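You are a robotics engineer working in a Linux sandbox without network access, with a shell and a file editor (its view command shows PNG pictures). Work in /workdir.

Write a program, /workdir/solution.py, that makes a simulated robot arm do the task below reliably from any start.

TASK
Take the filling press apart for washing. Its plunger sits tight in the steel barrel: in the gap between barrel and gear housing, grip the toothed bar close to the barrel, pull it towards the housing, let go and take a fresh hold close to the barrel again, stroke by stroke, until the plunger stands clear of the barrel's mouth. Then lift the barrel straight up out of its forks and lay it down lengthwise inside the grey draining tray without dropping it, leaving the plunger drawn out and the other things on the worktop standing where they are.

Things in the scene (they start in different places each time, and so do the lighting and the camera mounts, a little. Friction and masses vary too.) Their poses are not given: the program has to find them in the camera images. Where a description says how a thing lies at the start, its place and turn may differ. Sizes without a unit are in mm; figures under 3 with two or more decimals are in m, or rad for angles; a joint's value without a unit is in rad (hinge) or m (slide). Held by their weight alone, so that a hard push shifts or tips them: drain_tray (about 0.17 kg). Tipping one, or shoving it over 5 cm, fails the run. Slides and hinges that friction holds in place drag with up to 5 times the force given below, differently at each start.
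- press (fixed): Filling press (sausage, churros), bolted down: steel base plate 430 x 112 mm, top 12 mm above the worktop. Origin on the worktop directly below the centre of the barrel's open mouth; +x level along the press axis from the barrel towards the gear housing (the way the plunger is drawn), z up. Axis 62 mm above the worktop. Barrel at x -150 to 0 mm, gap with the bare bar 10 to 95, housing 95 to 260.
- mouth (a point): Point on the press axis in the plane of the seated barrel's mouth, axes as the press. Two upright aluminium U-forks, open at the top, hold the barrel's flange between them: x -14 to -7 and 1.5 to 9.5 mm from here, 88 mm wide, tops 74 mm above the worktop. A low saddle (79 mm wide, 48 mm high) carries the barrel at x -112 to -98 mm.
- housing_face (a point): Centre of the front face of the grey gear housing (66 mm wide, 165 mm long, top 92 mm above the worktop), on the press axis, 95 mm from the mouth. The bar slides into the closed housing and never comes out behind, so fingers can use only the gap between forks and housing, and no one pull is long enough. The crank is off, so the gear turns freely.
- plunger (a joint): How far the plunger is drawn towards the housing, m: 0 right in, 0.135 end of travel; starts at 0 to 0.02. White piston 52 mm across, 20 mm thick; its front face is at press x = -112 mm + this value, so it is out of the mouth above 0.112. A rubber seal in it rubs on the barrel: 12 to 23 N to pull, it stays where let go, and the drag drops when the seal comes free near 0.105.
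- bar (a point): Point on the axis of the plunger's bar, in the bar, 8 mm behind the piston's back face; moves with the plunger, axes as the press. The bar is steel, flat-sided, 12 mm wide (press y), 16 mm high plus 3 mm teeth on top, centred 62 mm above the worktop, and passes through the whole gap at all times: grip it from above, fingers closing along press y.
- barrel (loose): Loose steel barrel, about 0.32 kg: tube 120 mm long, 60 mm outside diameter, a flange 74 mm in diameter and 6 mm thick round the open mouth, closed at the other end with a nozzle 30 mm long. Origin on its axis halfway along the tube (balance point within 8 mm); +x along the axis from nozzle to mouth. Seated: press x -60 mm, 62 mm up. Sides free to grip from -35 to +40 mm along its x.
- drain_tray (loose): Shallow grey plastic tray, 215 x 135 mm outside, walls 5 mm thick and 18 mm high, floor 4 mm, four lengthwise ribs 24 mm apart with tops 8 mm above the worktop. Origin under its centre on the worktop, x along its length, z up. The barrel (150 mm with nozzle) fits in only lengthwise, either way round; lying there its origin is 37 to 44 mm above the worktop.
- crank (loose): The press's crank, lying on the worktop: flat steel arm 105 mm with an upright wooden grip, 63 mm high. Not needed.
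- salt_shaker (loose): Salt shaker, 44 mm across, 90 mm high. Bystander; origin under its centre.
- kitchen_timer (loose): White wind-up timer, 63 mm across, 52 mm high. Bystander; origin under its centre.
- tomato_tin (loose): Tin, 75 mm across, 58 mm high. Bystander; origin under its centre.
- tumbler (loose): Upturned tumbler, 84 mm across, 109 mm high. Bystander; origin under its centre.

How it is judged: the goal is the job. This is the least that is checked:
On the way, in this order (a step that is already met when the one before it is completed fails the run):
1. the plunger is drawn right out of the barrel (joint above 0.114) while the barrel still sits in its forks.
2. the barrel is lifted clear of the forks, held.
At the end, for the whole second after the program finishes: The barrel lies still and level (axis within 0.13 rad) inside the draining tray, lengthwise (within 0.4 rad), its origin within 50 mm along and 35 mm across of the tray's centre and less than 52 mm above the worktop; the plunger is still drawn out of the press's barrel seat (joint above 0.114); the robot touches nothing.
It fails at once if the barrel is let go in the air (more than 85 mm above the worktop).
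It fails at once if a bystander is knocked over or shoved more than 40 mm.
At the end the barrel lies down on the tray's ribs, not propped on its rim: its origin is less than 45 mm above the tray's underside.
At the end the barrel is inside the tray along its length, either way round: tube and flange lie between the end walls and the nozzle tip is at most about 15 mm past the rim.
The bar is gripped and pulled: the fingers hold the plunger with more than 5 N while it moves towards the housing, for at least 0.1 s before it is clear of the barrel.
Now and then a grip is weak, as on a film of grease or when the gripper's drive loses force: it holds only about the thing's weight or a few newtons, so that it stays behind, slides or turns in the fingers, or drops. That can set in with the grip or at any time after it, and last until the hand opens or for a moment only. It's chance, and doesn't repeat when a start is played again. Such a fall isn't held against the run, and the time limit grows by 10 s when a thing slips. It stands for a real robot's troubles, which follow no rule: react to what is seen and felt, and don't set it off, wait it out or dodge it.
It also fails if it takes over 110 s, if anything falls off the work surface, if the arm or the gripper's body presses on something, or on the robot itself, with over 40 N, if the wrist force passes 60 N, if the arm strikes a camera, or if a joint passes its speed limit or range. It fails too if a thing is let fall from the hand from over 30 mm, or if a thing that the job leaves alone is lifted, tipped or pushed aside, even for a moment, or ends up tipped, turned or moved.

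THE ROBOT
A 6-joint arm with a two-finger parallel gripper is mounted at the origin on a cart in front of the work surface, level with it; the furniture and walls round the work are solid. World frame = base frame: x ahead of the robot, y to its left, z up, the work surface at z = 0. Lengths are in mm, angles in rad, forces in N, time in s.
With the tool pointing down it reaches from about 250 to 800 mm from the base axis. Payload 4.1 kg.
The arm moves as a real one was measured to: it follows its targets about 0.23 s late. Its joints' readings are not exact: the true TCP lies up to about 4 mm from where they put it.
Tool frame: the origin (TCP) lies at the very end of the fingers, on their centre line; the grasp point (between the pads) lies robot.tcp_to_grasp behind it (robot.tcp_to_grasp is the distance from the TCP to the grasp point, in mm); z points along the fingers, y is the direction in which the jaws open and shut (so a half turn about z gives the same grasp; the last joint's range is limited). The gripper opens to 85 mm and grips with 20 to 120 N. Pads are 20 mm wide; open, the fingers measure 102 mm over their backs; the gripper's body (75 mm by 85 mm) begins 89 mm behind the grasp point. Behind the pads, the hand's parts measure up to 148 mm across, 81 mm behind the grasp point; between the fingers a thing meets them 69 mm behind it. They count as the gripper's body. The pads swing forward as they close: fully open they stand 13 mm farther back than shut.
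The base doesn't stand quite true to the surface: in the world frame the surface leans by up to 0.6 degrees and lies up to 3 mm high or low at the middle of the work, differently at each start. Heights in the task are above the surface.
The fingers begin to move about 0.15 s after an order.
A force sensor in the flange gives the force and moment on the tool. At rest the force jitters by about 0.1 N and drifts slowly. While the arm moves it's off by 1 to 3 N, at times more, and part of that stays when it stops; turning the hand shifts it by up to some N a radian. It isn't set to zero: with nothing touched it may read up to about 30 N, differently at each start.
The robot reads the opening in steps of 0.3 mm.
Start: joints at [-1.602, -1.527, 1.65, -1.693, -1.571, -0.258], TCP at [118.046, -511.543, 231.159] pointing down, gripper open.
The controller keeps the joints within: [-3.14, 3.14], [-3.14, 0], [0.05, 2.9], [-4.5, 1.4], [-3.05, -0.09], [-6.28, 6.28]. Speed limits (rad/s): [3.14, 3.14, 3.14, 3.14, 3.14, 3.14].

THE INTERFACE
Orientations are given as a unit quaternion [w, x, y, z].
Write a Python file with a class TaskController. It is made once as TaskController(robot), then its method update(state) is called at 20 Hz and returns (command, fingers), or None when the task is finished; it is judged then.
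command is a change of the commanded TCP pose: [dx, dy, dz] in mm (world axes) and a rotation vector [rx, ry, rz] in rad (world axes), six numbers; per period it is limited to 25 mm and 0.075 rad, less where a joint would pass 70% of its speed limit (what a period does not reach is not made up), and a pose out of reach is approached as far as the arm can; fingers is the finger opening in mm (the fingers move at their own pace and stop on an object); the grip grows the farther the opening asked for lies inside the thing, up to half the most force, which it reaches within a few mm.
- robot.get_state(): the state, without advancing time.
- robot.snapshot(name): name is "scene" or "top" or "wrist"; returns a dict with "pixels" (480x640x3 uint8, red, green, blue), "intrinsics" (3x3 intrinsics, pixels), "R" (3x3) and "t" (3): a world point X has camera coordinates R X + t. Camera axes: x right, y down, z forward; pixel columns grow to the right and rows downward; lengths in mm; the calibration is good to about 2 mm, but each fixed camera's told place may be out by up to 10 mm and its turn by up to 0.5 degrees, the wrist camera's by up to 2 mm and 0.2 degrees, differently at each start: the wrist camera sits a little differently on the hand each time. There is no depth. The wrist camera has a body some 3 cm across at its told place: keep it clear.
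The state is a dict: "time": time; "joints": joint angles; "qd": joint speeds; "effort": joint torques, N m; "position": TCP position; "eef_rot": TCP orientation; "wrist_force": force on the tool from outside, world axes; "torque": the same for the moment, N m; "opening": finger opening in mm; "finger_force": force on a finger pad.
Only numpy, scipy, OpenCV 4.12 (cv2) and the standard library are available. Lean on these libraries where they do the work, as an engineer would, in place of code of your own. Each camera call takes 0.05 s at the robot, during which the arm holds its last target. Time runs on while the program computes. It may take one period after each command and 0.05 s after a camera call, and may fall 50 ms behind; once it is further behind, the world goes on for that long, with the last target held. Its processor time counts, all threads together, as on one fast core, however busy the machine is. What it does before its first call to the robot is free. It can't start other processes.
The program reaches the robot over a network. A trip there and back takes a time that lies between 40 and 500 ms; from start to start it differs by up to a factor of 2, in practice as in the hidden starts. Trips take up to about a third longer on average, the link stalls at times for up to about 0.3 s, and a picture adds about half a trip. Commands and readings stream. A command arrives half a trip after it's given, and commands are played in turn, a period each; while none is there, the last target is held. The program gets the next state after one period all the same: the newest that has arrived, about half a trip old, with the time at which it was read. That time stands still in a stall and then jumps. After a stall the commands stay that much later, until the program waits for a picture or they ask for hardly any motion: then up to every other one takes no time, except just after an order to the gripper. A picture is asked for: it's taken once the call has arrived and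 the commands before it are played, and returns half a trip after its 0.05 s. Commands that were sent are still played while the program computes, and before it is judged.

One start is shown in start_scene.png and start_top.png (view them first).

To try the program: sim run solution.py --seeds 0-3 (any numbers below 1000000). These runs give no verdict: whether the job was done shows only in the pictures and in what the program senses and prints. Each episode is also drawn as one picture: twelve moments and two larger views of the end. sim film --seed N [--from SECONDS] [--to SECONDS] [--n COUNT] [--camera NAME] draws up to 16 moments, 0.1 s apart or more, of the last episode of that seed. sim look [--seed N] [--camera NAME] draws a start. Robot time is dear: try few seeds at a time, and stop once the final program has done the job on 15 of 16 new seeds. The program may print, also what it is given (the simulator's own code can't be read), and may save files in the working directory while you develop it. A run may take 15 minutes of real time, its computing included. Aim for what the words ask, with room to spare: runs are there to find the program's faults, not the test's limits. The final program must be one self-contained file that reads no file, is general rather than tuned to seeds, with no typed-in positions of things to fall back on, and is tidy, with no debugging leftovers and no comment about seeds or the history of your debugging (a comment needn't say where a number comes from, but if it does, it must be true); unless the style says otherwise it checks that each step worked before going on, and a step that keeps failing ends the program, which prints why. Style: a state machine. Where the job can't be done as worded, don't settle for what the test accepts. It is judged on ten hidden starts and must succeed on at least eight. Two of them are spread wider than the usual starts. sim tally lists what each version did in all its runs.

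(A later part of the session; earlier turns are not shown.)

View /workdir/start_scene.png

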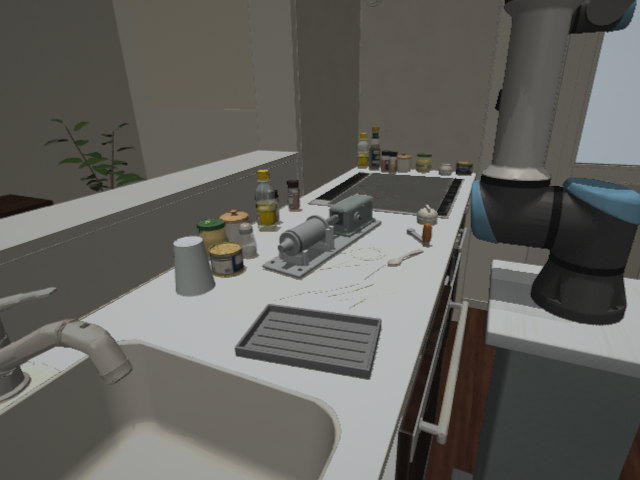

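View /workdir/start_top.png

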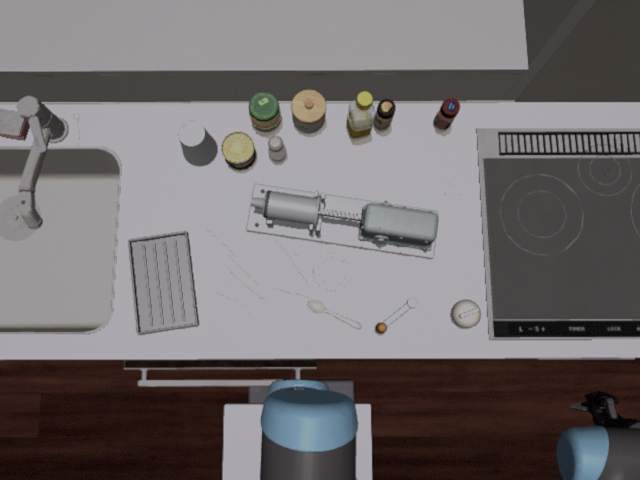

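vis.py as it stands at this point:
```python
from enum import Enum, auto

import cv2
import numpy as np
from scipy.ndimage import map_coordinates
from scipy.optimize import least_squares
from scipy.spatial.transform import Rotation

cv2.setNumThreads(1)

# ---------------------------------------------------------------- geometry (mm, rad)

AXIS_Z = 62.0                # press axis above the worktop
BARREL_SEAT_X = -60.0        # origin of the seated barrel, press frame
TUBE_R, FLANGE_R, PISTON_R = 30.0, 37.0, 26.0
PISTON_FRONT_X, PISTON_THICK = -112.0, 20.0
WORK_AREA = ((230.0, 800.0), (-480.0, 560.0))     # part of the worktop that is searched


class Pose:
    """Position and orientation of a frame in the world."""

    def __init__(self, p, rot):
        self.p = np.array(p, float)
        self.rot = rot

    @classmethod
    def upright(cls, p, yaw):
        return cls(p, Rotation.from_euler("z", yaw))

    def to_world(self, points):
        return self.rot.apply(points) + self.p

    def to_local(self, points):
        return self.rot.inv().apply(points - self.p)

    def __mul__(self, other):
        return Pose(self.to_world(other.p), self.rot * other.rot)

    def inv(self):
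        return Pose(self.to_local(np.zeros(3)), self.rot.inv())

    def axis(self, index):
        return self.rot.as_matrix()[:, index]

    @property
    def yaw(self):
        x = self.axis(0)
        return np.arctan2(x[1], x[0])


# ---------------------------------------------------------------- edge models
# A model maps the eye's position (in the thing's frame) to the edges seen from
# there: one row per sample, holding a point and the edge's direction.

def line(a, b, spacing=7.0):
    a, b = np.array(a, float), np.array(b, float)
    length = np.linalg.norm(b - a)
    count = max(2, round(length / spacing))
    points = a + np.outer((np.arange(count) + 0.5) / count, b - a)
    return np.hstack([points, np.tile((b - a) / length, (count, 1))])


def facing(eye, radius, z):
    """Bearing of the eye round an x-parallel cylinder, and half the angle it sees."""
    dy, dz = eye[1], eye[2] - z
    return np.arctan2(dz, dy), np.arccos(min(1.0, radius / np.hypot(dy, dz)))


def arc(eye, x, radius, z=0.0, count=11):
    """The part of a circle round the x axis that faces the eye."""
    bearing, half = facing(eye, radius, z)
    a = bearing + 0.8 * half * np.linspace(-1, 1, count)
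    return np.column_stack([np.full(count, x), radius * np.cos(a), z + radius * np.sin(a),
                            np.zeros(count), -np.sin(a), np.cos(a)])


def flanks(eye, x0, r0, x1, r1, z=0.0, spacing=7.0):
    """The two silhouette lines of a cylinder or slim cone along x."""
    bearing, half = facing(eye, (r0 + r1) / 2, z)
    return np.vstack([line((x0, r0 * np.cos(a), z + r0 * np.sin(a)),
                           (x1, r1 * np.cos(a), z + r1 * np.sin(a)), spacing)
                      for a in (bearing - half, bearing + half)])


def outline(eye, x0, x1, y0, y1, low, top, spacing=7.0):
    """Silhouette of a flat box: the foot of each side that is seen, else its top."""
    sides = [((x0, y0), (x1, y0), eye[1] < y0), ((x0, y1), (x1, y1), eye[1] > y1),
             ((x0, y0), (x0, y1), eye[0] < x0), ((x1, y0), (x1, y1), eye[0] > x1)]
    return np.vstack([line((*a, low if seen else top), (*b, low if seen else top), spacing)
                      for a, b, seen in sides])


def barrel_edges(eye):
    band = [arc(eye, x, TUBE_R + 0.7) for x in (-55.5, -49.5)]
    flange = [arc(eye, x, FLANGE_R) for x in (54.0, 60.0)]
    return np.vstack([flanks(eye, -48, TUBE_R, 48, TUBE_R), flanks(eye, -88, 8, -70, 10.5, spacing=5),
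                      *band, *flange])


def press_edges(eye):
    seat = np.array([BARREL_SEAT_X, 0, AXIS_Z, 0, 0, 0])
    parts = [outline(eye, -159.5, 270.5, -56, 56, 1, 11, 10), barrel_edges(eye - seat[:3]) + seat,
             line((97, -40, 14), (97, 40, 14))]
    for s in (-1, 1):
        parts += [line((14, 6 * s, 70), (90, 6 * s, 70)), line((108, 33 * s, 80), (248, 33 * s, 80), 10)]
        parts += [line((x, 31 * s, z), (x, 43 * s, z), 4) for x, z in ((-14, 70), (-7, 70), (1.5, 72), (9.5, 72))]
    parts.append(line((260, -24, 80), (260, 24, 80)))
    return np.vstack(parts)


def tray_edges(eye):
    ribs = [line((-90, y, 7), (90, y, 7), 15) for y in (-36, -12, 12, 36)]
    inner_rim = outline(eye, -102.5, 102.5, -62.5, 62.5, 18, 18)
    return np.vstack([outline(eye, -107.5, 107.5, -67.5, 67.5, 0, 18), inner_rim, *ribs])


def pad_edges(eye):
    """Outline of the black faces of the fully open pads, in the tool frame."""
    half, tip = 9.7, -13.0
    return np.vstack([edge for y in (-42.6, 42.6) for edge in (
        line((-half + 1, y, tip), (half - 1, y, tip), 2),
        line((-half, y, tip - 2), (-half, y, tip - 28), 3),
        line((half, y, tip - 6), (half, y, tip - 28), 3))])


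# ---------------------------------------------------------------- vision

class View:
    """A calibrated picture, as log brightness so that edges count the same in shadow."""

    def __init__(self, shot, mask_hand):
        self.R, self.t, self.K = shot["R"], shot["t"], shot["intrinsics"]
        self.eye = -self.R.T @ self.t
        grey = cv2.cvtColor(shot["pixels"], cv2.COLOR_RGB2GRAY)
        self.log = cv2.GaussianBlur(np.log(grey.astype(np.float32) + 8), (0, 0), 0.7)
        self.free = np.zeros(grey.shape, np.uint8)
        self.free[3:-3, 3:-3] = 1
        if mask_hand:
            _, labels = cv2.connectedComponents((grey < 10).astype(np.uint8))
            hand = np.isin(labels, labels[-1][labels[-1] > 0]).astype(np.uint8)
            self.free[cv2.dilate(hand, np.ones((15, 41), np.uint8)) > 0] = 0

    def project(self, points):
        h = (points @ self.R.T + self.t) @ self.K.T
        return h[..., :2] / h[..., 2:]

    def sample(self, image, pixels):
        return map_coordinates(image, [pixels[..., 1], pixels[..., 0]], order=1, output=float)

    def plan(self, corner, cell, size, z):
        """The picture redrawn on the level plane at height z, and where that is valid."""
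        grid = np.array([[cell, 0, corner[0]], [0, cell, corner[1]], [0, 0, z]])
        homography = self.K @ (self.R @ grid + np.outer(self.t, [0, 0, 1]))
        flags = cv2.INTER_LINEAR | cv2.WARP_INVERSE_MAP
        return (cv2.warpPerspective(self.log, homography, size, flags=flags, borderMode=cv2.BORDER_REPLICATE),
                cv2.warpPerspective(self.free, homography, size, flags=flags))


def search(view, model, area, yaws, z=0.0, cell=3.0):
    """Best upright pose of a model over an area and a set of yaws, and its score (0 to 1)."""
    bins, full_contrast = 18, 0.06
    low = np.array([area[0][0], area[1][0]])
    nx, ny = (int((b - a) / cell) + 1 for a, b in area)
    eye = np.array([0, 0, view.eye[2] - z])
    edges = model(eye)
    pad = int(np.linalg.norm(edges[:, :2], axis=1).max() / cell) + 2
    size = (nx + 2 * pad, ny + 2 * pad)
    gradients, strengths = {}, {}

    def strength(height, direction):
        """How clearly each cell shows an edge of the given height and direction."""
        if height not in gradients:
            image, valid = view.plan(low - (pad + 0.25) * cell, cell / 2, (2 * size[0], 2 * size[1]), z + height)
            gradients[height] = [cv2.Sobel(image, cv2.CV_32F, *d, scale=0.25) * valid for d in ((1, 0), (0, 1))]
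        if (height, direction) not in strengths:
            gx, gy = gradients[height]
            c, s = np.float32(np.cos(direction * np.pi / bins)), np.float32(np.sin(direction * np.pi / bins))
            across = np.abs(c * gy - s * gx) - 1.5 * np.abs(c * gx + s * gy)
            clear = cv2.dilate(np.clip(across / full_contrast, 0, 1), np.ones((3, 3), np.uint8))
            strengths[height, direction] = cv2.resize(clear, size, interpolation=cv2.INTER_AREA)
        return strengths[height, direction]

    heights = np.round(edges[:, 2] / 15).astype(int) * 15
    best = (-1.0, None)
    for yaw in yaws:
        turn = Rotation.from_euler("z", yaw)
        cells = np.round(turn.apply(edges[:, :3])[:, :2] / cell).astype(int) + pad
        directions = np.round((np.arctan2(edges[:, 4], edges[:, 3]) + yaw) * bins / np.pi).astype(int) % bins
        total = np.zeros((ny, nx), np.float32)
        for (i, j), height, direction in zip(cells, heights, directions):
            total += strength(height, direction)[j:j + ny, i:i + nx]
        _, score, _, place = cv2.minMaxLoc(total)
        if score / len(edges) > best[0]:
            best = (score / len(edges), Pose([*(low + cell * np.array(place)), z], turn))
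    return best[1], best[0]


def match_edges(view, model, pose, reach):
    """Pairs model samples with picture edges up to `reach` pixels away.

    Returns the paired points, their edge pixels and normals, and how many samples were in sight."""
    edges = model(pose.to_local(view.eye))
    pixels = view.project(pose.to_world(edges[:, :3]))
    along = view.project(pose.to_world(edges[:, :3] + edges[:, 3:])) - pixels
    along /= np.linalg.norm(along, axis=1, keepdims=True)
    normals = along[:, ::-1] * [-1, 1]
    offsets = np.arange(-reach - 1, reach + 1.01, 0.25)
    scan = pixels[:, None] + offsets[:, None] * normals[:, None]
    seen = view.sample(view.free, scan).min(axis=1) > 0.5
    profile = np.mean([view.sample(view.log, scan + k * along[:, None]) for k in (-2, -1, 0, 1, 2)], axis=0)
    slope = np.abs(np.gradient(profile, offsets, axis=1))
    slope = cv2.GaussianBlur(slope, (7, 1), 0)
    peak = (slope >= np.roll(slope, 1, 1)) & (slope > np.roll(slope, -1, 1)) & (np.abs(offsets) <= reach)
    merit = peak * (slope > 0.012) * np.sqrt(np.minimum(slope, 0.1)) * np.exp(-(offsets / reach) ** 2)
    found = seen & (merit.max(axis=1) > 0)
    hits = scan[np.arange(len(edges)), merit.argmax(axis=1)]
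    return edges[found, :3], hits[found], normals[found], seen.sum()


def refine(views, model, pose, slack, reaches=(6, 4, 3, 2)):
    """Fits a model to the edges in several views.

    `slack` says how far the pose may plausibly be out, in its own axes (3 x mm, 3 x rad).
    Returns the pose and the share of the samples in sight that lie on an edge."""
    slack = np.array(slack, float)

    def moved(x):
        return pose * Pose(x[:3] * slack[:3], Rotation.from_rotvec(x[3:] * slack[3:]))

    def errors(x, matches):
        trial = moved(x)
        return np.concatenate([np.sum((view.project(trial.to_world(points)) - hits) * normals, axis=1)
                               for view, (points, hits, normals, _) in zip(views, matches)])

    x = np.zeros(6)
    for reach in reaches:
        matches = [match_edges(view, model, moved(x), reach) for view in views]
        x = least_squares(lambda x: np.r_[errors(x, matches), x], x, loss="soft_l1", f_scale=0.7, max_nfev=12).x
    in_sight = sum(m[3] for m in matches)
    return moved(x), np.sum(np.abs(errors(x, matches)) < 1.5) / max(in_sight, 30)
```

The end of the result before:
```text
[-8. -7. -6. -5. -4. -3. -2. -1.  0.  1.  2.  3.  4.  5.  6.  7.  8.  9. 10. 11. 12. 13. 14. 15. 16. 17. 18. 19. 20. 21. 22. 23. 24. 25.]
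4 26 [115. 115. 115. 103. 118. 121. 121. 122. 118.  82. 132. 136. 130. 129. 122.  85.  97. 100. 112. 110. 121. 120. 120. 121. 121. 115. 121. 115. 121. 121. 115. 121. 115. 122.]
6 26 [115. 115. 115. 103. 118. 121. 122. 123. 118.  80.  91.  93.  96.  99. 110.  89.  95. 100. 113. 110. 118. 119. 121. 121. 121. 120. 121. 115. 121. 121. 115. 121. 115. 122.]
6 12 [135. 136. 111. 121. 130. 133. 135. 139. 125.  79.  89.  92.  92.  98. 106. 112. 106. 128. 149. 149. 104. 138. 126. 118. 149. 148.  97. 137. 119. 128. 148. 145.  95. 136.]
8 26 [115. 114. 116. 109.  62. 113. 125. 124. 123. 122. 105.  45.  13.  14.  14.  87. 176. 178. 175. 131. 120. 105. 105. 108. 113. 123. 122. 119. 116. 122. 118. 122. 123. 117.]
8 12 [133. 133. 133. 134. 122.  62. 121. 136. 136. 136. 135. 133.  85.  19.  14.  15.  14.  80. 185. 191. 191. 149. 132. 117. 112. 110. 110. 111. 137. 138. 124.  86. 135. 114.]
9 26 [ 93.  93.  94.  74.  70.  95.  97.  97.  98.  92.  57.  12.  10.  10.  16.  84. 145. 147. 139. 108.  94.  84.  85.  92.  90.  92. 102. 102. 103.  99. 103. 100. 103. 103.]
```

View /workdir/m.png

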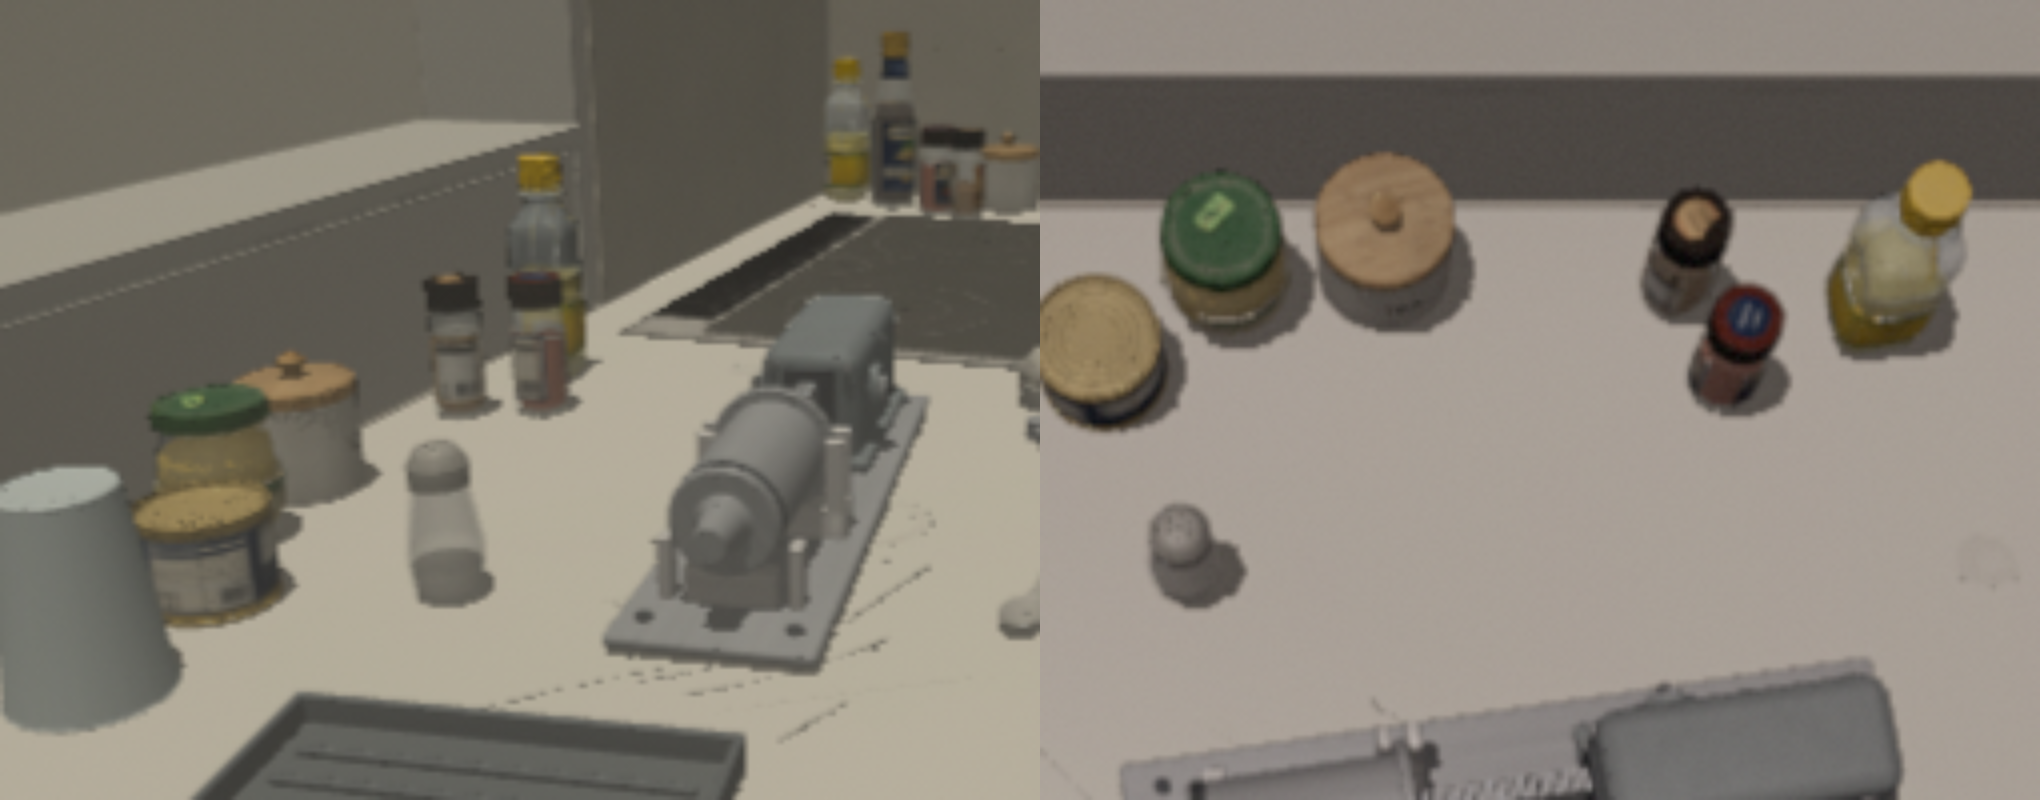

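```bash
cd /workdir; python3 - <<'E'
v=open('vis.py').read()
body=v[v.index('class Pose:'):]
head='''"""Takes a filling press apart: draws the plunger out stroke by stroke, then lays the barrel in the tray.

Things are found by matching edge models, roughly in the top camera and finely in the wrist
camera. The job is a state machine (TaskController); each state is a generator that yields one
arm command per period and returns the next state. Units: mm, rad, N, s.
"""
from collections import Counter
from enum import Enum, auto

import cv2
import numpy as np
from scipy.ndimage import map_coordinates
from scipy.optimize import least_squares
from scipy.spatial.transform import Rotation

cv2.setNumThreads(1)

PERIOD = 0.05
WORK_AREA = ((230.0, 800.0), (-480.0, 560.0))    # part of the worktop that is searched
DOWN = Rotation.from_euler("x", np.pi)           # tool pointing down
FACING_BACK = Rotation.from_euler("z", np.pi) * DOWN    # the same, wrist camera on a frame's -x side

# Press and plunger, in the press frame. "Draw" is how far the plunger is drawn out.
AXIS_Z = 62.0
BARREL_SEAT_X = -60.0
TUBE_R, FLANGE_R, PISTON_R = 30.0, 37.0, 26.0
SEAL_EDGE_X = -96.5          # back edge of the piston's black seal, at zero draw
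HUB_END_X = -84.0            # where the bare bar begins, at zero draw
DRAW_AT_START = 20.0         # at most
DRAW_HIDDEN = 103.0          # beyond this the seal is sure to be seen
DRAW_CLEAR, DRAW_GOAL, DRAW_LIMIT = 121.0, 127.0, 134.0

# Holds on the bar.
HOLD_NEAR_X, HOLD_FAR_X, HOLD_Z = 26.0, 74.0, 50.0
HUB_CLEARANCE = 15.0         # from the hub to the middle of the pads
BAR_OPENING = 36.0

# Barrel.
FULL_OPENING, BARREL_SQUEEZE = 85.0, 44.0
GRIP_DEPTH = 21.0            # TCP below the barrel's axis
CARRY_Z = 165.0              # barrel's axis while it is carried
REST_X, REST_Z = 12.0, 40.0  # barrel's origin in the tray; the shift makes room for the nozzle
REST_PITCH = -0.06           # flange and closed end then meet the ribs together

STIFFNESS = 11.0             # N per mm that the arm is held off its target sideways
FIRM_GRIP = 30.0             # least pad force of a sound grip


# ---------------------------------------------------------------- frames

'''
body=body.replace('''    @classmethod
    def upright(cls, p, yaw):
        return cls(p, Rotation.from_euler("z", yaw))
''','''    @classmethod
    def upright(cls, p, yaw=0.0):
        return cls(p, Rotation.from_euler("z", yaw))
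''').replace('''    def axis(self, index):''','''    def shifted(self, offset):
        return Pose(self.p + offset, self.rot)

    def axis(self, index):''').replace('''        return np.arctan2(x[1], x[0])
''','''        return np.arctan2(x[1], x[0])


def wrap(angle):
    return (angle + np.pi) % (2 * np.pi) - np.pi


def heading(frame, direction):
    """The frame, or the frame half turned about its z, whichever has x more along `direction`."""
    return frame if frame.axis(0) @ direction >= 0 else frame * Pose.upright(np.zeros(3), np.pi)
''').replace("def __init__(self, shot, mask_hand):","def __init__(self, shot, mask_hand=False):")
tail='''

def search_near(view, model, guess, span, turn, z=0.0):
    """`search` within `span` mm and `turn` degrees of a guess."""
    area = [(c - span, c + span) for c in guess.p[:2]]
    return search(view, model, area, guess.yaw + np.radians(np.linspace(-turn, turn, 11)), z, cell=1.5)


def camera_offset(shot, tool):
    """The wrist camera's error across the tool, from where it sees the open pads; None if it does not."""
    blacks = View(dict(shot, pixels=np.minimum(shot["pixels"], 24)))
    seen, support = refine([blacks], pad_edges, tool, [3, 3, 1, 1e-4, 1e-4, 1e-4], (12, 8, 4, 2))
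    return tool.to_local(seen.p) * [1, 1, 0] if support > 0.6 else None


def read_draw(view, press, x_max):
    """The plunger's draw, from the step between black seal and white piston; None while that is hidden."""
    step, gap = 0.25, 6
    x, a = np.meshgrid(np.arange(0, x_max, step), np.linspace(-0.6, 0.6, 15), indexing="ij")
    top = np.column_stack([x.ravel(), PISTON_R * np.sin(a.ravel()), AXIS_Z + PISTON_R * np.cos(a.ravel())])
    profile = np.median(view.sample(view.log, view.project(press.to_world(top))).reshape(x.shape), axis=1)
    rise = profile[2 * gap:] - profile[:-2 * gap]
    i = rise.argmax()
    dark, light = profile[i], profile[i + 2 * gap]
    if rise[i] < 0.9 or dark > np.log(36):
        return None
    edge = i + np.argmax(profile[i:] > (dark + light) / 2)
    return edge * step - SEAL_EDGE_X


def best_fit(views, model, guesses, slack):
    """`refine` from several guesses; the best pose and its support."""
    return max((refine(views, model, guess, slack) for guess in guesses), key=lambda fit: fit[1])


# ---------------------------------------------------------------- motion

class Blocked(Exception):
    """The arm met more force than the move allows."""


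class Arm:
    """Moves and finger orders, as generators of per-period commands."""

    def __init__(self, state):
        self.state = state
        self.target = self.pose
        self.fingers = FULL_OPENING
        self.tare()

    @property
    def pose(self):
        return Pose(self.state["position"], Rotation.from_quat(self.state["eef_rot"], scalar_first=True))

    @property
    def force(self):
        return self.state["wrist_force"] - self.zero

    def tare(self):
        self.zero = np.array(self.state["wrist_force"])

    def step(self, pose, limit=np.inf):
        if np.linalg.norm(self.force) > limit:
            raise Blocked(f"{np.linalg.norm(self.force):.0f} N on the hand")
        command = np.r_[pose.p - self.target.p, (pose.rot * self.target.rot.inv()).as_rotvec()]
        self.target = pose
        yield command

    def wait(self, done, timeout, limit=np.inf):
        """Holds still until `done()`; says whether that came in time."""
        end = self.state["time"] + timeout
        while not done():
            if self.state["time"] > end:
                return False
            yield from self.step(self.target, limit)
        return True

    def pause(self, seconds):
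        yield from self.wait(lambda: False, seconds)

    def settle(self, within=0.6, limit=np.inf):
        def arrived():
            return np.linalg.norm(self.pose.p - self.target.p) < within and np.abs(self.state["qd"]).max() < 0.015
        yield from self.wait(arrived, 2.5, limit)

    def follow(self, path, duration, limit):
        """Plays path(u) for u from 0 to 1, easing in and out; `duration` is the time at top speed."""
        ramp = np.clip(duration, 0.15, 0.5)
        total = max(duration, ramp) + ramp
        t = np.arange(PERIOD / 2, total, PERIOD)
        progress = np.cumsum(np.minimum(1, np.minimum(t, total - t) / ramp))
        for u in progress / progress[-1]:
            yield from self.step(path(u), limit)

    def move(self, goal, speed, limit=35.0):
        """Straight line to the goal."""
        start = self.target
        shift, turn = goal.p - start.p, (goal.rot * start.rot.inv()).as_rotvec()
        duration = max(np.linalg.norm(shift) / speed, np.linalg.norm(turn) / 0.8)
        yield from self.follow(lambda u: Pose(start.p + u * shift, Rotation.from_rotvec(u * turn) * start.rot),
                               duration, limit)

    def travel(self, goal, speed=400.0, limit=35.0):
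        """Swing round the base to the goal, keeping the last joint well within its range."""
        start = self.target
        a, b = (np.array([np.hypot(*p[:2]), np.arctan2(p[1], p[0]), p[2]]) for p in (start.p, goal.p))
        turn = wrap(goal.yaw - start.yaw)
        last_joint = self.state["joints"][5] + b[1] - a[1] - turn
        if abs(last_joint) > 5.0:
            turn += 2 * np.pi * np.sign(last_joint)
        tilt = ((Rotation.from_euler("z", turn) * start.rot).inv() * goal.rot).as_rotvec()

        def path(u):
            radius, bearing, z = a + u * (b - a)
            return Pose([radius * np.cos(bearing), radius * np.sin(bearing), z],
                        Rotation.from_euler("z", u * turn) * start.rot * Rotation.from_rotvec(u * tilt))

        length = np.linalg.norm((b - a) * [1, max(a[0], b[0]), 1])
        spin = max(abs(turn) + np.linalg.norm(tilt), abs(b[1] - a[1] - turn) / 1.4)
        yield from self.follow(path, max(length / speed, spin / 1.2), limit)

    def rise_to(self, z, speed=150.0, limit=35.0):
        if self.target.p[2] < z:
            yield from self.move(self.target.shifted([0, 0, z - self.target.p[2]]), speed, limit)

    def back_off(self):
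        """Takes the load off after a blocked move by going back to where the arm stands."""
        yield from self.move(self.pose, 400.0, np.inf)
        yield from self.settle(3.0)

    def touch_down(self, depth):
        """Sinks until something pushes back; says whether it did within `depth`.

        The target never leads the arm by more than a set distance, which bounds the force
        however late the readings are."""
        lead = 1.3
        self.tare()
        sag = self.target.p[2] - self.pose.p[2]
        floor = self.target.p[2] - depth
        end = self.state["time"] + 2.0 + depth
        while self.force[2] < 3.5:
            if self.target.p[2] <= floor or self.state["time"] > end:
                return False
            z = max(self.target.p[2] - 0.25, min(self.target.p[2], self.pose.p[2] + sag - lead))
            yield from self.step(self.target.shifted([0, 0, z - self.target.p[2]]))
        return True

    def open_to(self, opening):
        self.fingers = opening
        return (yield from self.wait(lambda: abs(self.state["opening"] - opening) < 2.5, 3.0))

    def close_on(self, width, squeeze):
        """Closes on a thing of the given width; says whether it is firmly held."""
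        self.tare()
        for opening in np.linspace(width + 6, max(squeeze, width - 9), 6):
            self.fingers = opening
            yield from self.step(self.target)
        self.fingers = squeeze
        yield from self.wait(lambda: self.state["finger_force"] > FIRM_GRIP, 1.8)
        yield from self.pause(0.2)
        return self.spans(width) and self.state["finger_force"] > FIRM_GRIP

    def spans(self, width):
        """Whether the fingers stand on a thing of this width; the reading runs short under load."""
        return width - 8 < self.state["opening"] < width + 5

    def side_error(self):
        """The shift along the jaws that centres the hand on what it grips."""
        jaws = self.target.axis(1)
        return jaws * np.clip(self.force @ jaws / STIFFNESS, -4, 4)


# ---------------------------------------------------------------- the job

class Step(Enum):
    SURVEY = auto()
    MEASURE_TRAY = auto()
    MEASURE_PRESS = auto()
    HOLD_BAR = auto()
    PULL = auto()
    CHECK_PLUNGER = auto()
    GRIP_BARREL = auto()
    LIFT = auto()
    CARRY = auto()
    SET_DOWN = auto()
    CHECK_BARREL = auto()
    FIND_BARREL = auto()
    DONE = auto()
    FAILED = auto()


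class TaskController:
    MAX_RETRIES = 3

    def __init__(self, robot):
        self.robot = robot
        self.arm = None
        self.machine = None
        self.retries = Counter()
        self.home = None                 # start pose, out of the top camera's way
        self.first_top = None            # top view of the untouched scene
        self.camera_error = None
        self.press = self.tray = self.barrel = None
        self.in_hand = None              # barrel in the tool frame
        self.draw = DRAW_AT_START        # measured once the seal shows, an upper bound before
        self.draw_seen = False

    def update(self, state):
        if self.arm is None:
            self.arm = Arm(state)
            self.machine = self.run()
        self.arm.state = state
        command = next(self.machine, None)
        return None if command is None else (command, self.arm.fingers)

    def run(self):
        step = Step.SURVEY
        while step not in (Step.DONE, Step.FAILED):
            try:
                step = yield from getattr(self, step.name.lower())()
            except Blocked as reason:
                yield from self.arm.back_off()
                step = yield from self.after_block(step, reason)
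        self.say("finished" if step is Step.DONE else "stopped, the job is not done")

    # ------------------------------------------------------------ helpers

    def say(self, text):
        print(f"{self.arm.state['time']:5.1f} s  {text}")

    def retry(self, step, problem):
        """Goes on with `step`, unless the same problem keeps coming back."""
        self.retries[problem] += 1
        if self.retries[problem] > self.MAX_RETRIES:
            self.say(f"giving up: {problem}, {self.retries[problem]} times")
            return Step.FAILED
        self.say(f"{problem}; next: {step.name}")
        return step

    def after_block(self, step, reason):
        self.say(f"{step.name} was blocked: {reason}")
        problem = f"{step.name} blocked"
        if step in (Step.HOLD_BAR, Step.PULL):
            yield from self.arm.open_to(BAR_OPENING)
            return self.retry(Step.MEASURE_PRESS, problem)
        if step is Step.LIFT:
            yield from self.arm.move(self.grip_pose(), 40.0, np.inf)
            yield from self.arm.settle(2.0)
        if step in (Step.GRIP_BARREL, Step.LIFT):
            return self.retry(Step.FIND_BARREL, problem)
        return self.retry(Step.CARRY if step is Step.SET_DOWN else step, problem)

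    def wrist_view(self):
        """Waits for the arm to stand, then takes a wrist picture with the camera's error taken out."""
        yield from self.arm.settle()
        shot = self.robot.snapshot("wrist")
        tool = self.arm.target
        if self.camera_error is None and self.arm.fingers == FULL_OPENING:
            self.camera_error = camera_offset(shot, tool)
        if self.camera_error is not None:
            shot = dict(shot, t=shot["t"] + shot["R"] @ tool.rot.apply(self.camera_error))
        return View(shot, mask_hand=True)

    def over_press(self, x, z, y=0.0):
        return self.press * Pose([x, y, z], FACING_BACK)

    def grip_pose(self):
        """Tool pose for gripping the barrel from above, the wrist camera over its nozzle."""
        x = self.barrel.axis(0)
        y = np.cross([0, 0, 1], x)
        y /= np.linalg.norm(y)
        frame = Pose(self.barrel.p, Rotation.from_matrix(np.column_stack([x, y, np.cross(x, y)])))
        return frame * Pose([0, 0, -GRIP_DEPTH], FACING_BACK)

    def rest_pose(self):
        """Where the barrel is to lie, its nozzle towards the robot."""
        return heading(self.tray, self.tray.p) * Pose([REST_X, 0, REST_Z], Rotation.from_euler("y", REST_PITCH))

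    def lies_in_tray(self):
        tray = heading(self.tray, self.barrel.axis(0))
        x, y, z = tray.to_local(self.barrel.p)
        along = tray.rot.inv().apply(self.barrel.axis(0))
        return -12 < x < 40 and abs(y) < 30 and z < 46 and abs(along[1]) < 0.3 and abs(along[2]) < 0.12

    # ------------------------------------------------------------ states: finding things

    def survey(self):
        self.home = self.arm.target
        yield from self.arm.step(self.home)
        self.first_top = View(self.robot.snapshot("top"))
        self.press, press_score = search(self.first_top, press_edges, WORK_AREA, np.radians(np.arange(0, 360, 2)))
        self.tray, tray_score = search(self.first_top, tray_edges, WORK_AREA, np.radians(np.arange(0, 180, 3)))
        if press_score < 0.65 or tray_score < 0.7:
            return self.retry(Step.SURVEY, "press or tray not found in the top picture")
        return Step.MEASURE_TRAY

    def measure_tray(self):
        tray = heading(self.tray, np.array([1.0, 0, 0]))
        yield from self.arm.travel(tray * Pose([-45, -10, 235], DOWN))
        far = yield from self.wrist_view()
        tray, _ = search_near(far, tray_edges, tray, 35, 5)
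        yield from self.arm.move(tray * Pose([-60, -45, 150], DOWN), 200.0)
        near = yield from self.wrist_view()
        guesses = [search_near(far, tray_edges, tray, 6, 1.5, z)[0] for z in (-5, 0, 5)]
        tray, support = best_fit([far, near], tray_edges, guesses, [5, 5, 4, 0.002, 0.002, 0.03])
        yield from self.arm.rise_to(200.0, 250.0)
        if support < 0.5:
            return self.retry(Step.MEASURE_TRAY, "the tray's edges do not fit")
        self.tray = tray
        return Step.MEASURE_PRESS

    def measure_press(self):
        self.arm.fingers = BAR_OPENING
        yield from self.arm.rise_to(140.0)
        yield from self.arm.travel(self.over_press(10, 220, -10))
        far = yield from self.wrist_view()
        slack = [5, 5, 4, 0.003, 0.003, 0.03]
        press, support = refine([far], press_edges, search_near(far, press_edges, self.press, 35, 5)[0], slack)
        if support > 0.5:
            self.press = press
            yield from self.arm.move(self.over_press(50, 120), 200.0)
            near = yield from self.wrist_view()
            self.press, support = refine([far, near], press_edges, press, slack)
        if support <= 0.5:
            return self.retry(Step.MEASURE_PRESS, "the press's edges do not fit")
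        self.barrel = self.press * Pose.upright([BARREL_SEAT_X, 0, AXIS_Z])
        return Step.HOLD_BAR

    # ------------------------------------------------------------ states: drawing the plunger

    def hold_x(self):
        """The hold nearest the barrel that stays clear of the forks and the piston's hub."""
        return max(HOLD_NEAR_X, self.draw + HUB_END_X + HUB_CLEARANCE)

    def hold_bar(self):
        self.arm.tare()
        if self.press.to_local(self.arm.target.p)[2] > HOLD_Z + 10:
            yield from self.arm.move(self.over_press(self.hold_x() + 8, 85), 100.0)
        yield from self.arm.move(self.over_press(self.hold_x(), HOLD_Z), 80.0, 25.0)
        yield from self.arm.settle(limit=25.0)
        if not (yield from self.arm.close_on(12.0, 0.0)):
            yield from self.arm.open_to(BAR_OPENING)
            return self.retry(Step.HOLD_BAR, "no firm hold on the bar")
        self.press = self.press.shifted(self.arm.side_error())
        return Step.PULL

    def pull(self):
        start = self.hold_x()
        stroke = min(HOLD_FAR_X - start, (DRAW_GOAL if self.draw_seen else DRAW_LIMIT) - self.draw)
        self.draw += stroke
        self.draw_seen = False
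        yield from self.arm.move(self.over_press(start + stroke, HOLD_Z), 40.0, 48.0)
        yield from self.arm.settle(5.0, 48.0)
        drag = -self.arm.force @ self.press.axis(0)
        self.say(f"stroke of {stroke:.0f} mm, {drag:.0f} N at its end")
        if not (yield from self.arm.open_to(BAR_OPENING)):
            self.say("giving up: the fingers do not open")
            return Step.FAILED
        return Step.CHECK_PLUNGER

    def check_plunger(self):
        if self.draw < DRAW_HIDDEN - 10:
            return Step.HOLD_BAR
        view = yield from self.wrist_view()
        seen = read_draw(view, self.press, min(46.0, self.press.to_local(self.arm.target.p)[0] - 18))
        self.draw_seen = seen is not None and seen < self.draw + 5
        self.draw = seen if self.draw_seen else min(self.draw, DRAW_HIDDEN)
        self.say(f"plunger drawn {self.draw:.0f} mm" if self.draw_seen else "piston still in the barrel")
        if self.draw >= DRAW_CLEAR:
            return Step.GRIP_BARREL
        self.retries["looks at the plunger"] += 1
        if self.retries["looks at the plunger"] > 8:
            self.say("giving up: the plunger does not come out")
            return Step.FAILED
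        return Step.HOLD_BAR

    # ------------------------------------------------------------ states: moving the barrel

    def grip_barrel(self):
        grip = self.grip_pose()
        above = grip.shifted([0, 0, 80])
        self.arm.tare()
        yield from self.arm.rise_to(above.p[2])
        self.arm.fingers = FULL_OPENING
        yield from self.arm.travel(above, 250.0)
        yield from self.arm.move(grip, 80.0, 20.0)
        yield from self.arm.settle(limit=20.0)
        if not (yield from self.arm.close_on(2 * TUBE_R, BARREL_SQUEEZE)):
            weak = self.arm.spans(2 * TUBE_R)
            yield from self.arm.open_to(FULL_OPENING)
            return self.retry(Step.GRIP_BARREL if weak else Step.FIND_BARREL, "no firm hold on the barrel")
        self.in_hand = Pose([0, 0, -GRIP_DEPTH], FACING_BACK).inv()
        return Step.LIFT

    def lift(self):
        yield from self.arm.move(self.arm.target.shifted(self.arm.side_error() + [0, 0, 1]), 20.0, 45.0)
        yield from self.arm.move(self.arm.target.shifted(45 * self.press.axis(2)), 50.0, 40.0)
        yield from self.arm.rise_to(CARRY_Z - GRIP_DEPTH, 120.0)
        yield from self.arm.settle(1.5)
        if not self.arm.spans(2 * TUBE_R):
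            return self.retry(Step.FIND_BARREL, "the barrel slipped out")
        return Step.CARRY

    def carry(self):
        self.arm.tare()
        yield from self.arm.rise_to(CARRY_Z - GRIP_DEPTH, 120.0)
        above = (self.rest_pose() * self.in_hand.inv()).shifted([0, 0, CARRY_Z - REST_Z])
        yield from self.arm.travel(above, 300.0)
        yield from self.arm.move(above.shifted([0, 0, -50]), 150.0)
        view = yield from self.wrist_view()
        if not self.arm.spans(2 * TUBE_R):
            return self.retry(Step.FIND_BARREL, "the barrel slipped out")
        self.see_in_hand(view)
        return Step.SET_DOWN

    def see_in_hand(self, view):
        """Updates how the barrel sits between the pads, where it can slide and turn."""
        tool = self.arm.target
        slack = [5, 1.5, 2, 1e-3, 0.05, 0.01]
        expected = tool * self.in_hand
        barrel, support = refine([view], barrel_edges, expected, slack)
        self.say(f"DBG in hand {expected.to_local(barrel.p).round(1)} {(expected.rot.inv()*barrel.rot).as_rotvec().round(3)} {support:.2f}")

    def set_down(self):
        place = self.rest_pose() * self.in_hand.inv()
        yield from self.arm.move(place.shifted([0, 0, 20]), 100.0, 20.0)
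        yield from self.arm.move(place.shifted([0, 0, 3.5]), 30.0, 20.0)
        yield from self.arm.settle(1.0, 20.0)
        if not self.arm.spans(2 * TUBE_R):
            return self.retry(Step.FIND_BARREL, "the barrel slipped out")
        touched = yield from self.arm.touch_down(10.0)
        self.say(f"DBG touch {touched} {self.arm.pose.p[2]-place.p[2]:.1f} {self.arm.force.round(1)}")
        self.barrel = self.arm.target * self.in_hand
        yield from self.arm.open_to(FULL_OPENING)
        return Step.CHECK_BARREL

    def check_barrel(self):
        yield from self.arm.rise_to(100.0)
        yield from self.arm.move(Pose.upright(self.barrel.p, self.barrel.yaw) * Pose([45, 0, 130], FACING_BACK), 200.0)
        view = yield from self.wrist_view()
        guess, score = search_near(view, barrel_edges, self.barrel, 30, 15, self.barrel.p[2])
        self.barrel, support = refine([view], barrel_edges, guess, [5, 5, 3, 1e-3, 0.05, 0.05])
        self.say(f"DBG final {score:.2f} {support:.2f} {self.tray.to_local(self.barrel.p).round(1)} {self.barrel.axis(0).round(3)} {self.lies_in_tray()}")
        return Step.DONE

    def find_barrel(self):
        yield from self.arm.open_to(FULL_OPENING)
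        return Step.FAILED
'''
open('solution.py','w').write(head+body.rstrip()+'\n'+tail)
E
cat > dev_tail.py <<'E'


import pickle, os
np.set_printoptions(precision=2, suppress=True)
_Base = TaskController
class _Rob:
    def __init__(s, r, o): s.r = r; s.o = o
    def snapshot(s, n):
        d = s.r.snapshot(n); s.o.pics.append(dict(d, name=n, st=s.o.arm.state, target=(s.o.arm.target.p, s.o.arm.target.rot.as_quat()), step=s.o.cur)); return d
_ref = refine; _sea = search
def refine(v, m, p, *a, **k):
    r = _ref(v, m, p, *a, **k); FITS.append((m.__name__, len(v), r[0].p, r[0].rot.as_quat(), r[1])); return r
def search(v, m, area, *a, **k):
    r = _sea(v, m, area, *a, **k)
    if area[0][1]-area[0][0] > 200: print('      search', m.__name__, r[0].p, round(r[0].yaw, 2), round(r[1], 2))
    return r
FITS = []
class TaskController(_Base):
    def __init__(s, robot):
        super().__init__(_Rob(robot, s)); s.pics = []; s.log = []; s.cur = ''; s.seq = []
        for st in Step:
            if hasattr(s, st.name.lower()): s._wrap(st)
    def _wrap(s, st):
        f = getattr(s, st.name.lower())
        def g():
            s.cur = st.name; s.seq.append(f"{st.name}@{s.arm.state['time']:.0f}"); n = len(FITS); p0 = s.press
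            r = yield from f()
            if st.name in ('MEASURE_TRAY', 'MEASURE_PRESS'): print('      ', st.name, [(x[0][:3], x[2], round(float(x[4]), 2)) for x in FITS[n:]], s.camera_error if st.name == 'MEASURE_TRAY' else '')
            if st.name == 'HOLD_BAR': print('       side', p0.to_local(s.press.p)[1].round(2), s.press.rot.inv().apply(s.arm.force))
            if st.name == 'GRIP_BARREL': print('       barrel grip', s.arm.target.rot.inv().apply(s.arm.force), s.arm.state['opening'], s.arm.state['finger_force'])
            return r
        setattr(s, st.name.lower(), g)
    def update(s, st):
        r = super().update(st)
        s.log.append((st, s.arm.target.p, s.arm.fingers, s.cur))
        if r is None:
            name = 'd/r_%04d.pkl' % (int(s.pics[0]['t'][0] * 1000) % 10000)
            print(name, ' '.join(s.seq))
            q = lambda p: None if p is None else (p.p, p.rot.as_quat())
            pickle.dump(dict(pics=s.pics, log=s.log, press=q(s.press), tray=q(s.tray), barrel=q(s.barrel), cam=s.camera_error, fits=FITS), open(name, 'wb'))
        return r
E
cat solution.py dev_tail.py > dev.py; sim run dev.py --seeds 0-2
```

```text
seed 0: ran (51.76 s, 1.75 s of it while the program computed)
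  peaks (forces smoothed over 0.04 s; joint_speed as a share of its limit): {'wrist_N': 17.65, 'joint_speed': 0.53}
  printed:
          search press_edges [482. -30.   0.] -1.43 0.91
          search tray_edges [497. 291.   0.] 0.16 0.99
           MEASURE_TRAY [('pad', array([452.66, 273.3 , 237.86]), 1.0), ('tra', array([490.69, 291.29, -10.92]), 0.83), ('tra', array([491.97, 292.09,   5.91]), 0.87), ('tra', array([491.98, 292.08,   5.89]), 0.88)] [-1.56  0.55 -0.  ]
           MEASURE_PRESS [('pre', array([475.87, -30.61,   5.18]), 0.88), ('pre', array([476.31, -30.97,   4.12]), 0.92)] 
           side -0.35 [-2.01 -3.9   8.11]
     19.5 s  stroke of 48 mm, 11 N at its end
           side -0.13 [-1.44 -1.43  5.87]
     24.9 s  stroke of 48 mm, 11 N at its end
     25.5 s  plunger drawn 102 mm
           side 0.02 [-1.35  0.23  4.51]
     30.0 s  stroke of 24 mm, 8 N at its end
     30.6 s  plunger drawn 126 mm
           barrel grip [  1.7   -3.69 -13.53] 56.94 61.25267984280072
     42.5 s  DBG in hand [-0.2  0.1  0.8] [ 0. -0. -0.] 0.82
     46.6 s  DBG touch True 1.3 [-0.8  0.3  3.5]
     49.9 s  DBG final 0.90 0.79 [12.2  1.1 40.7] [0.98 0.17 0.05] True
     49.9 s  finished
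    d/r_9774.pkl SURVEY@0 MEASURE_TRAY@0 MEASURE_PRESS@9 HOLD_BAR@14 PULL@17 CHECK_PLUNGER@20 HOLD_BAR@20 PULL@23 CHECK_PLUNGER@25 HOLD_BAR@25 PULL@28 CHECK_PLUNGER@31 GRIP_BARREL@31 LIFT@36 CARRY@39 SET_DOWN@43 CHECK_BARREL@47
seed 1: ran (52.66 s, 2.84 s of it while the program computed)
  peaks (forces smoothed over 0.04 s; joint_speed as a share of its limit): {'wrist_N': 14.57, 'joint_speed': 0.49}
  printed:
          search press_edges [590. -78.   0.] -1.61 0.87
          search tray_edges [419. 201.   0.] 3.04 0.92
           MEASURE_TRAY [('pad', array([371.64, 197.35, 235.56]), 0.6), ('pad', array([362.25, 156.54, 150.5 ]), 0.52), ('tra', array([426.23, 195.25,  -7.38]), 0.85), ('tra', array([428.9 , 193.27,   1.59]), 0.91), ('tra', array([428.91, 193.28,   1.59]), 0.89)] None
           MEASURE_PRESS [('pre', array([598.75, -95.07,   2.58]), 0.87), ('pre', array([599.3 , -95.58,   0.82]), 0.9)] 
           side 0.49 [-0.06  5.38  0.69]
     20.3 s  stroke of 48 mm, 12 N at its end
           side 0.12 [-0.5   1.33  2.61]
     25.5 s  stroke of 48 mm, 12 N at its end
     26.1 s  piston still in the barrel
           side 0.06 [-1.    0.61  2.82]
     30.8 s  stroke of 31 mm, 9 N at its end
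     31.4 s  plunger drawn 132 mm
           barrel grip [ 0.4  -0.44 -8.23] 56.94 63.9661211560383
     43.3 s  DBG in hand [-2.3 -0.8 -0.1] [0.   0.07 0.01] 0.78
     47.5 s  DBG touch True 0.7 [-0.6 -1.   4.4]
     50.8 s  DBG final 0.88 0.86 [11.9 -1.3 41.3] [ 0.99 -0.1   0.03] True
     50.8 s  finished
    d/r_3665.pkl SURVEY@0 MEASURE_TRAY@0 MEASURE_PRESS@10 HOLD_BAR@15 PULL@18 CHECK_PLUNGER@21 HOLD_BAR@21 PULL@23 CHECK_PLUNGER@26 HOLD_BAR@26 PULL@29 CHECK_PLUNGER@31 GRIP_BARREL@31 LIFT@37 CARRY@40 SET_DOWN@43 CHECK_BARREL@48
seed 2: stopped at 46.98 s: the force at the wrist passed 60 N (46.98 s, 1.43 s of it while the program computed)
  peaks (forces smoothed over 0.04 s; joint_speed as a share of its limit): {'wrist_N': 60.47, 'joint_speed': 0.52}
  printed:
          search press_edges [587. -99.   0.] -1.99 0.91
          search tray_edges [536. 264.   0.] 3.09 0.99
           MEASURE_TRAY [('pad', array([488.57, 256.09, 237.51]), 1.0), ('tra', array([524.41, 262.72,  -2.08]), 0.91), ('tra', array([525.56, 260.85,   1.45]), 0.86), ('tra', array([525.6 , 261.12,   2.19]), 0.82)] [-1.95  0.38 -0.  ]
           MEASURE_PRESS [('pre', array([ 581.12, -101.46,    1.26]), 0.96), ('pre', array([ 581.1 , -102.02,   -0.12]), 0.93)] 
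           side -0.93 [  0.85 -10.28  10.56]
     19.6 s  stroke of 48 mm, 9 N at its end
           side -0.09 [-0.27 -1.03  3.97]
     25.2 s  stroke of 48 mm, 10 N at its end
     25.9 s  piston still in the barrel
           side 0.12 [0.08 1.31 3.84]
     30.9 s  stroke of 31 mm, 5 N at its end
     31.6 s  plunger drawn 128 mm
           barrel grip [ -1.03  -5.57 -12.05] 56.94 61.95958394144327
     44.1 s  DBG in hand [-0.8 -1.6  0.5] [ 0.   -0.05 -0.01] 0.76
seed 0 drawn, picture: /workdir/pics/film_6_0.png
seed 1 drawn, picture: /workdir/pics/film_6_1.png
seed 2 drawn, picture: /workdir/pics/film_6_2.png
3 run
```

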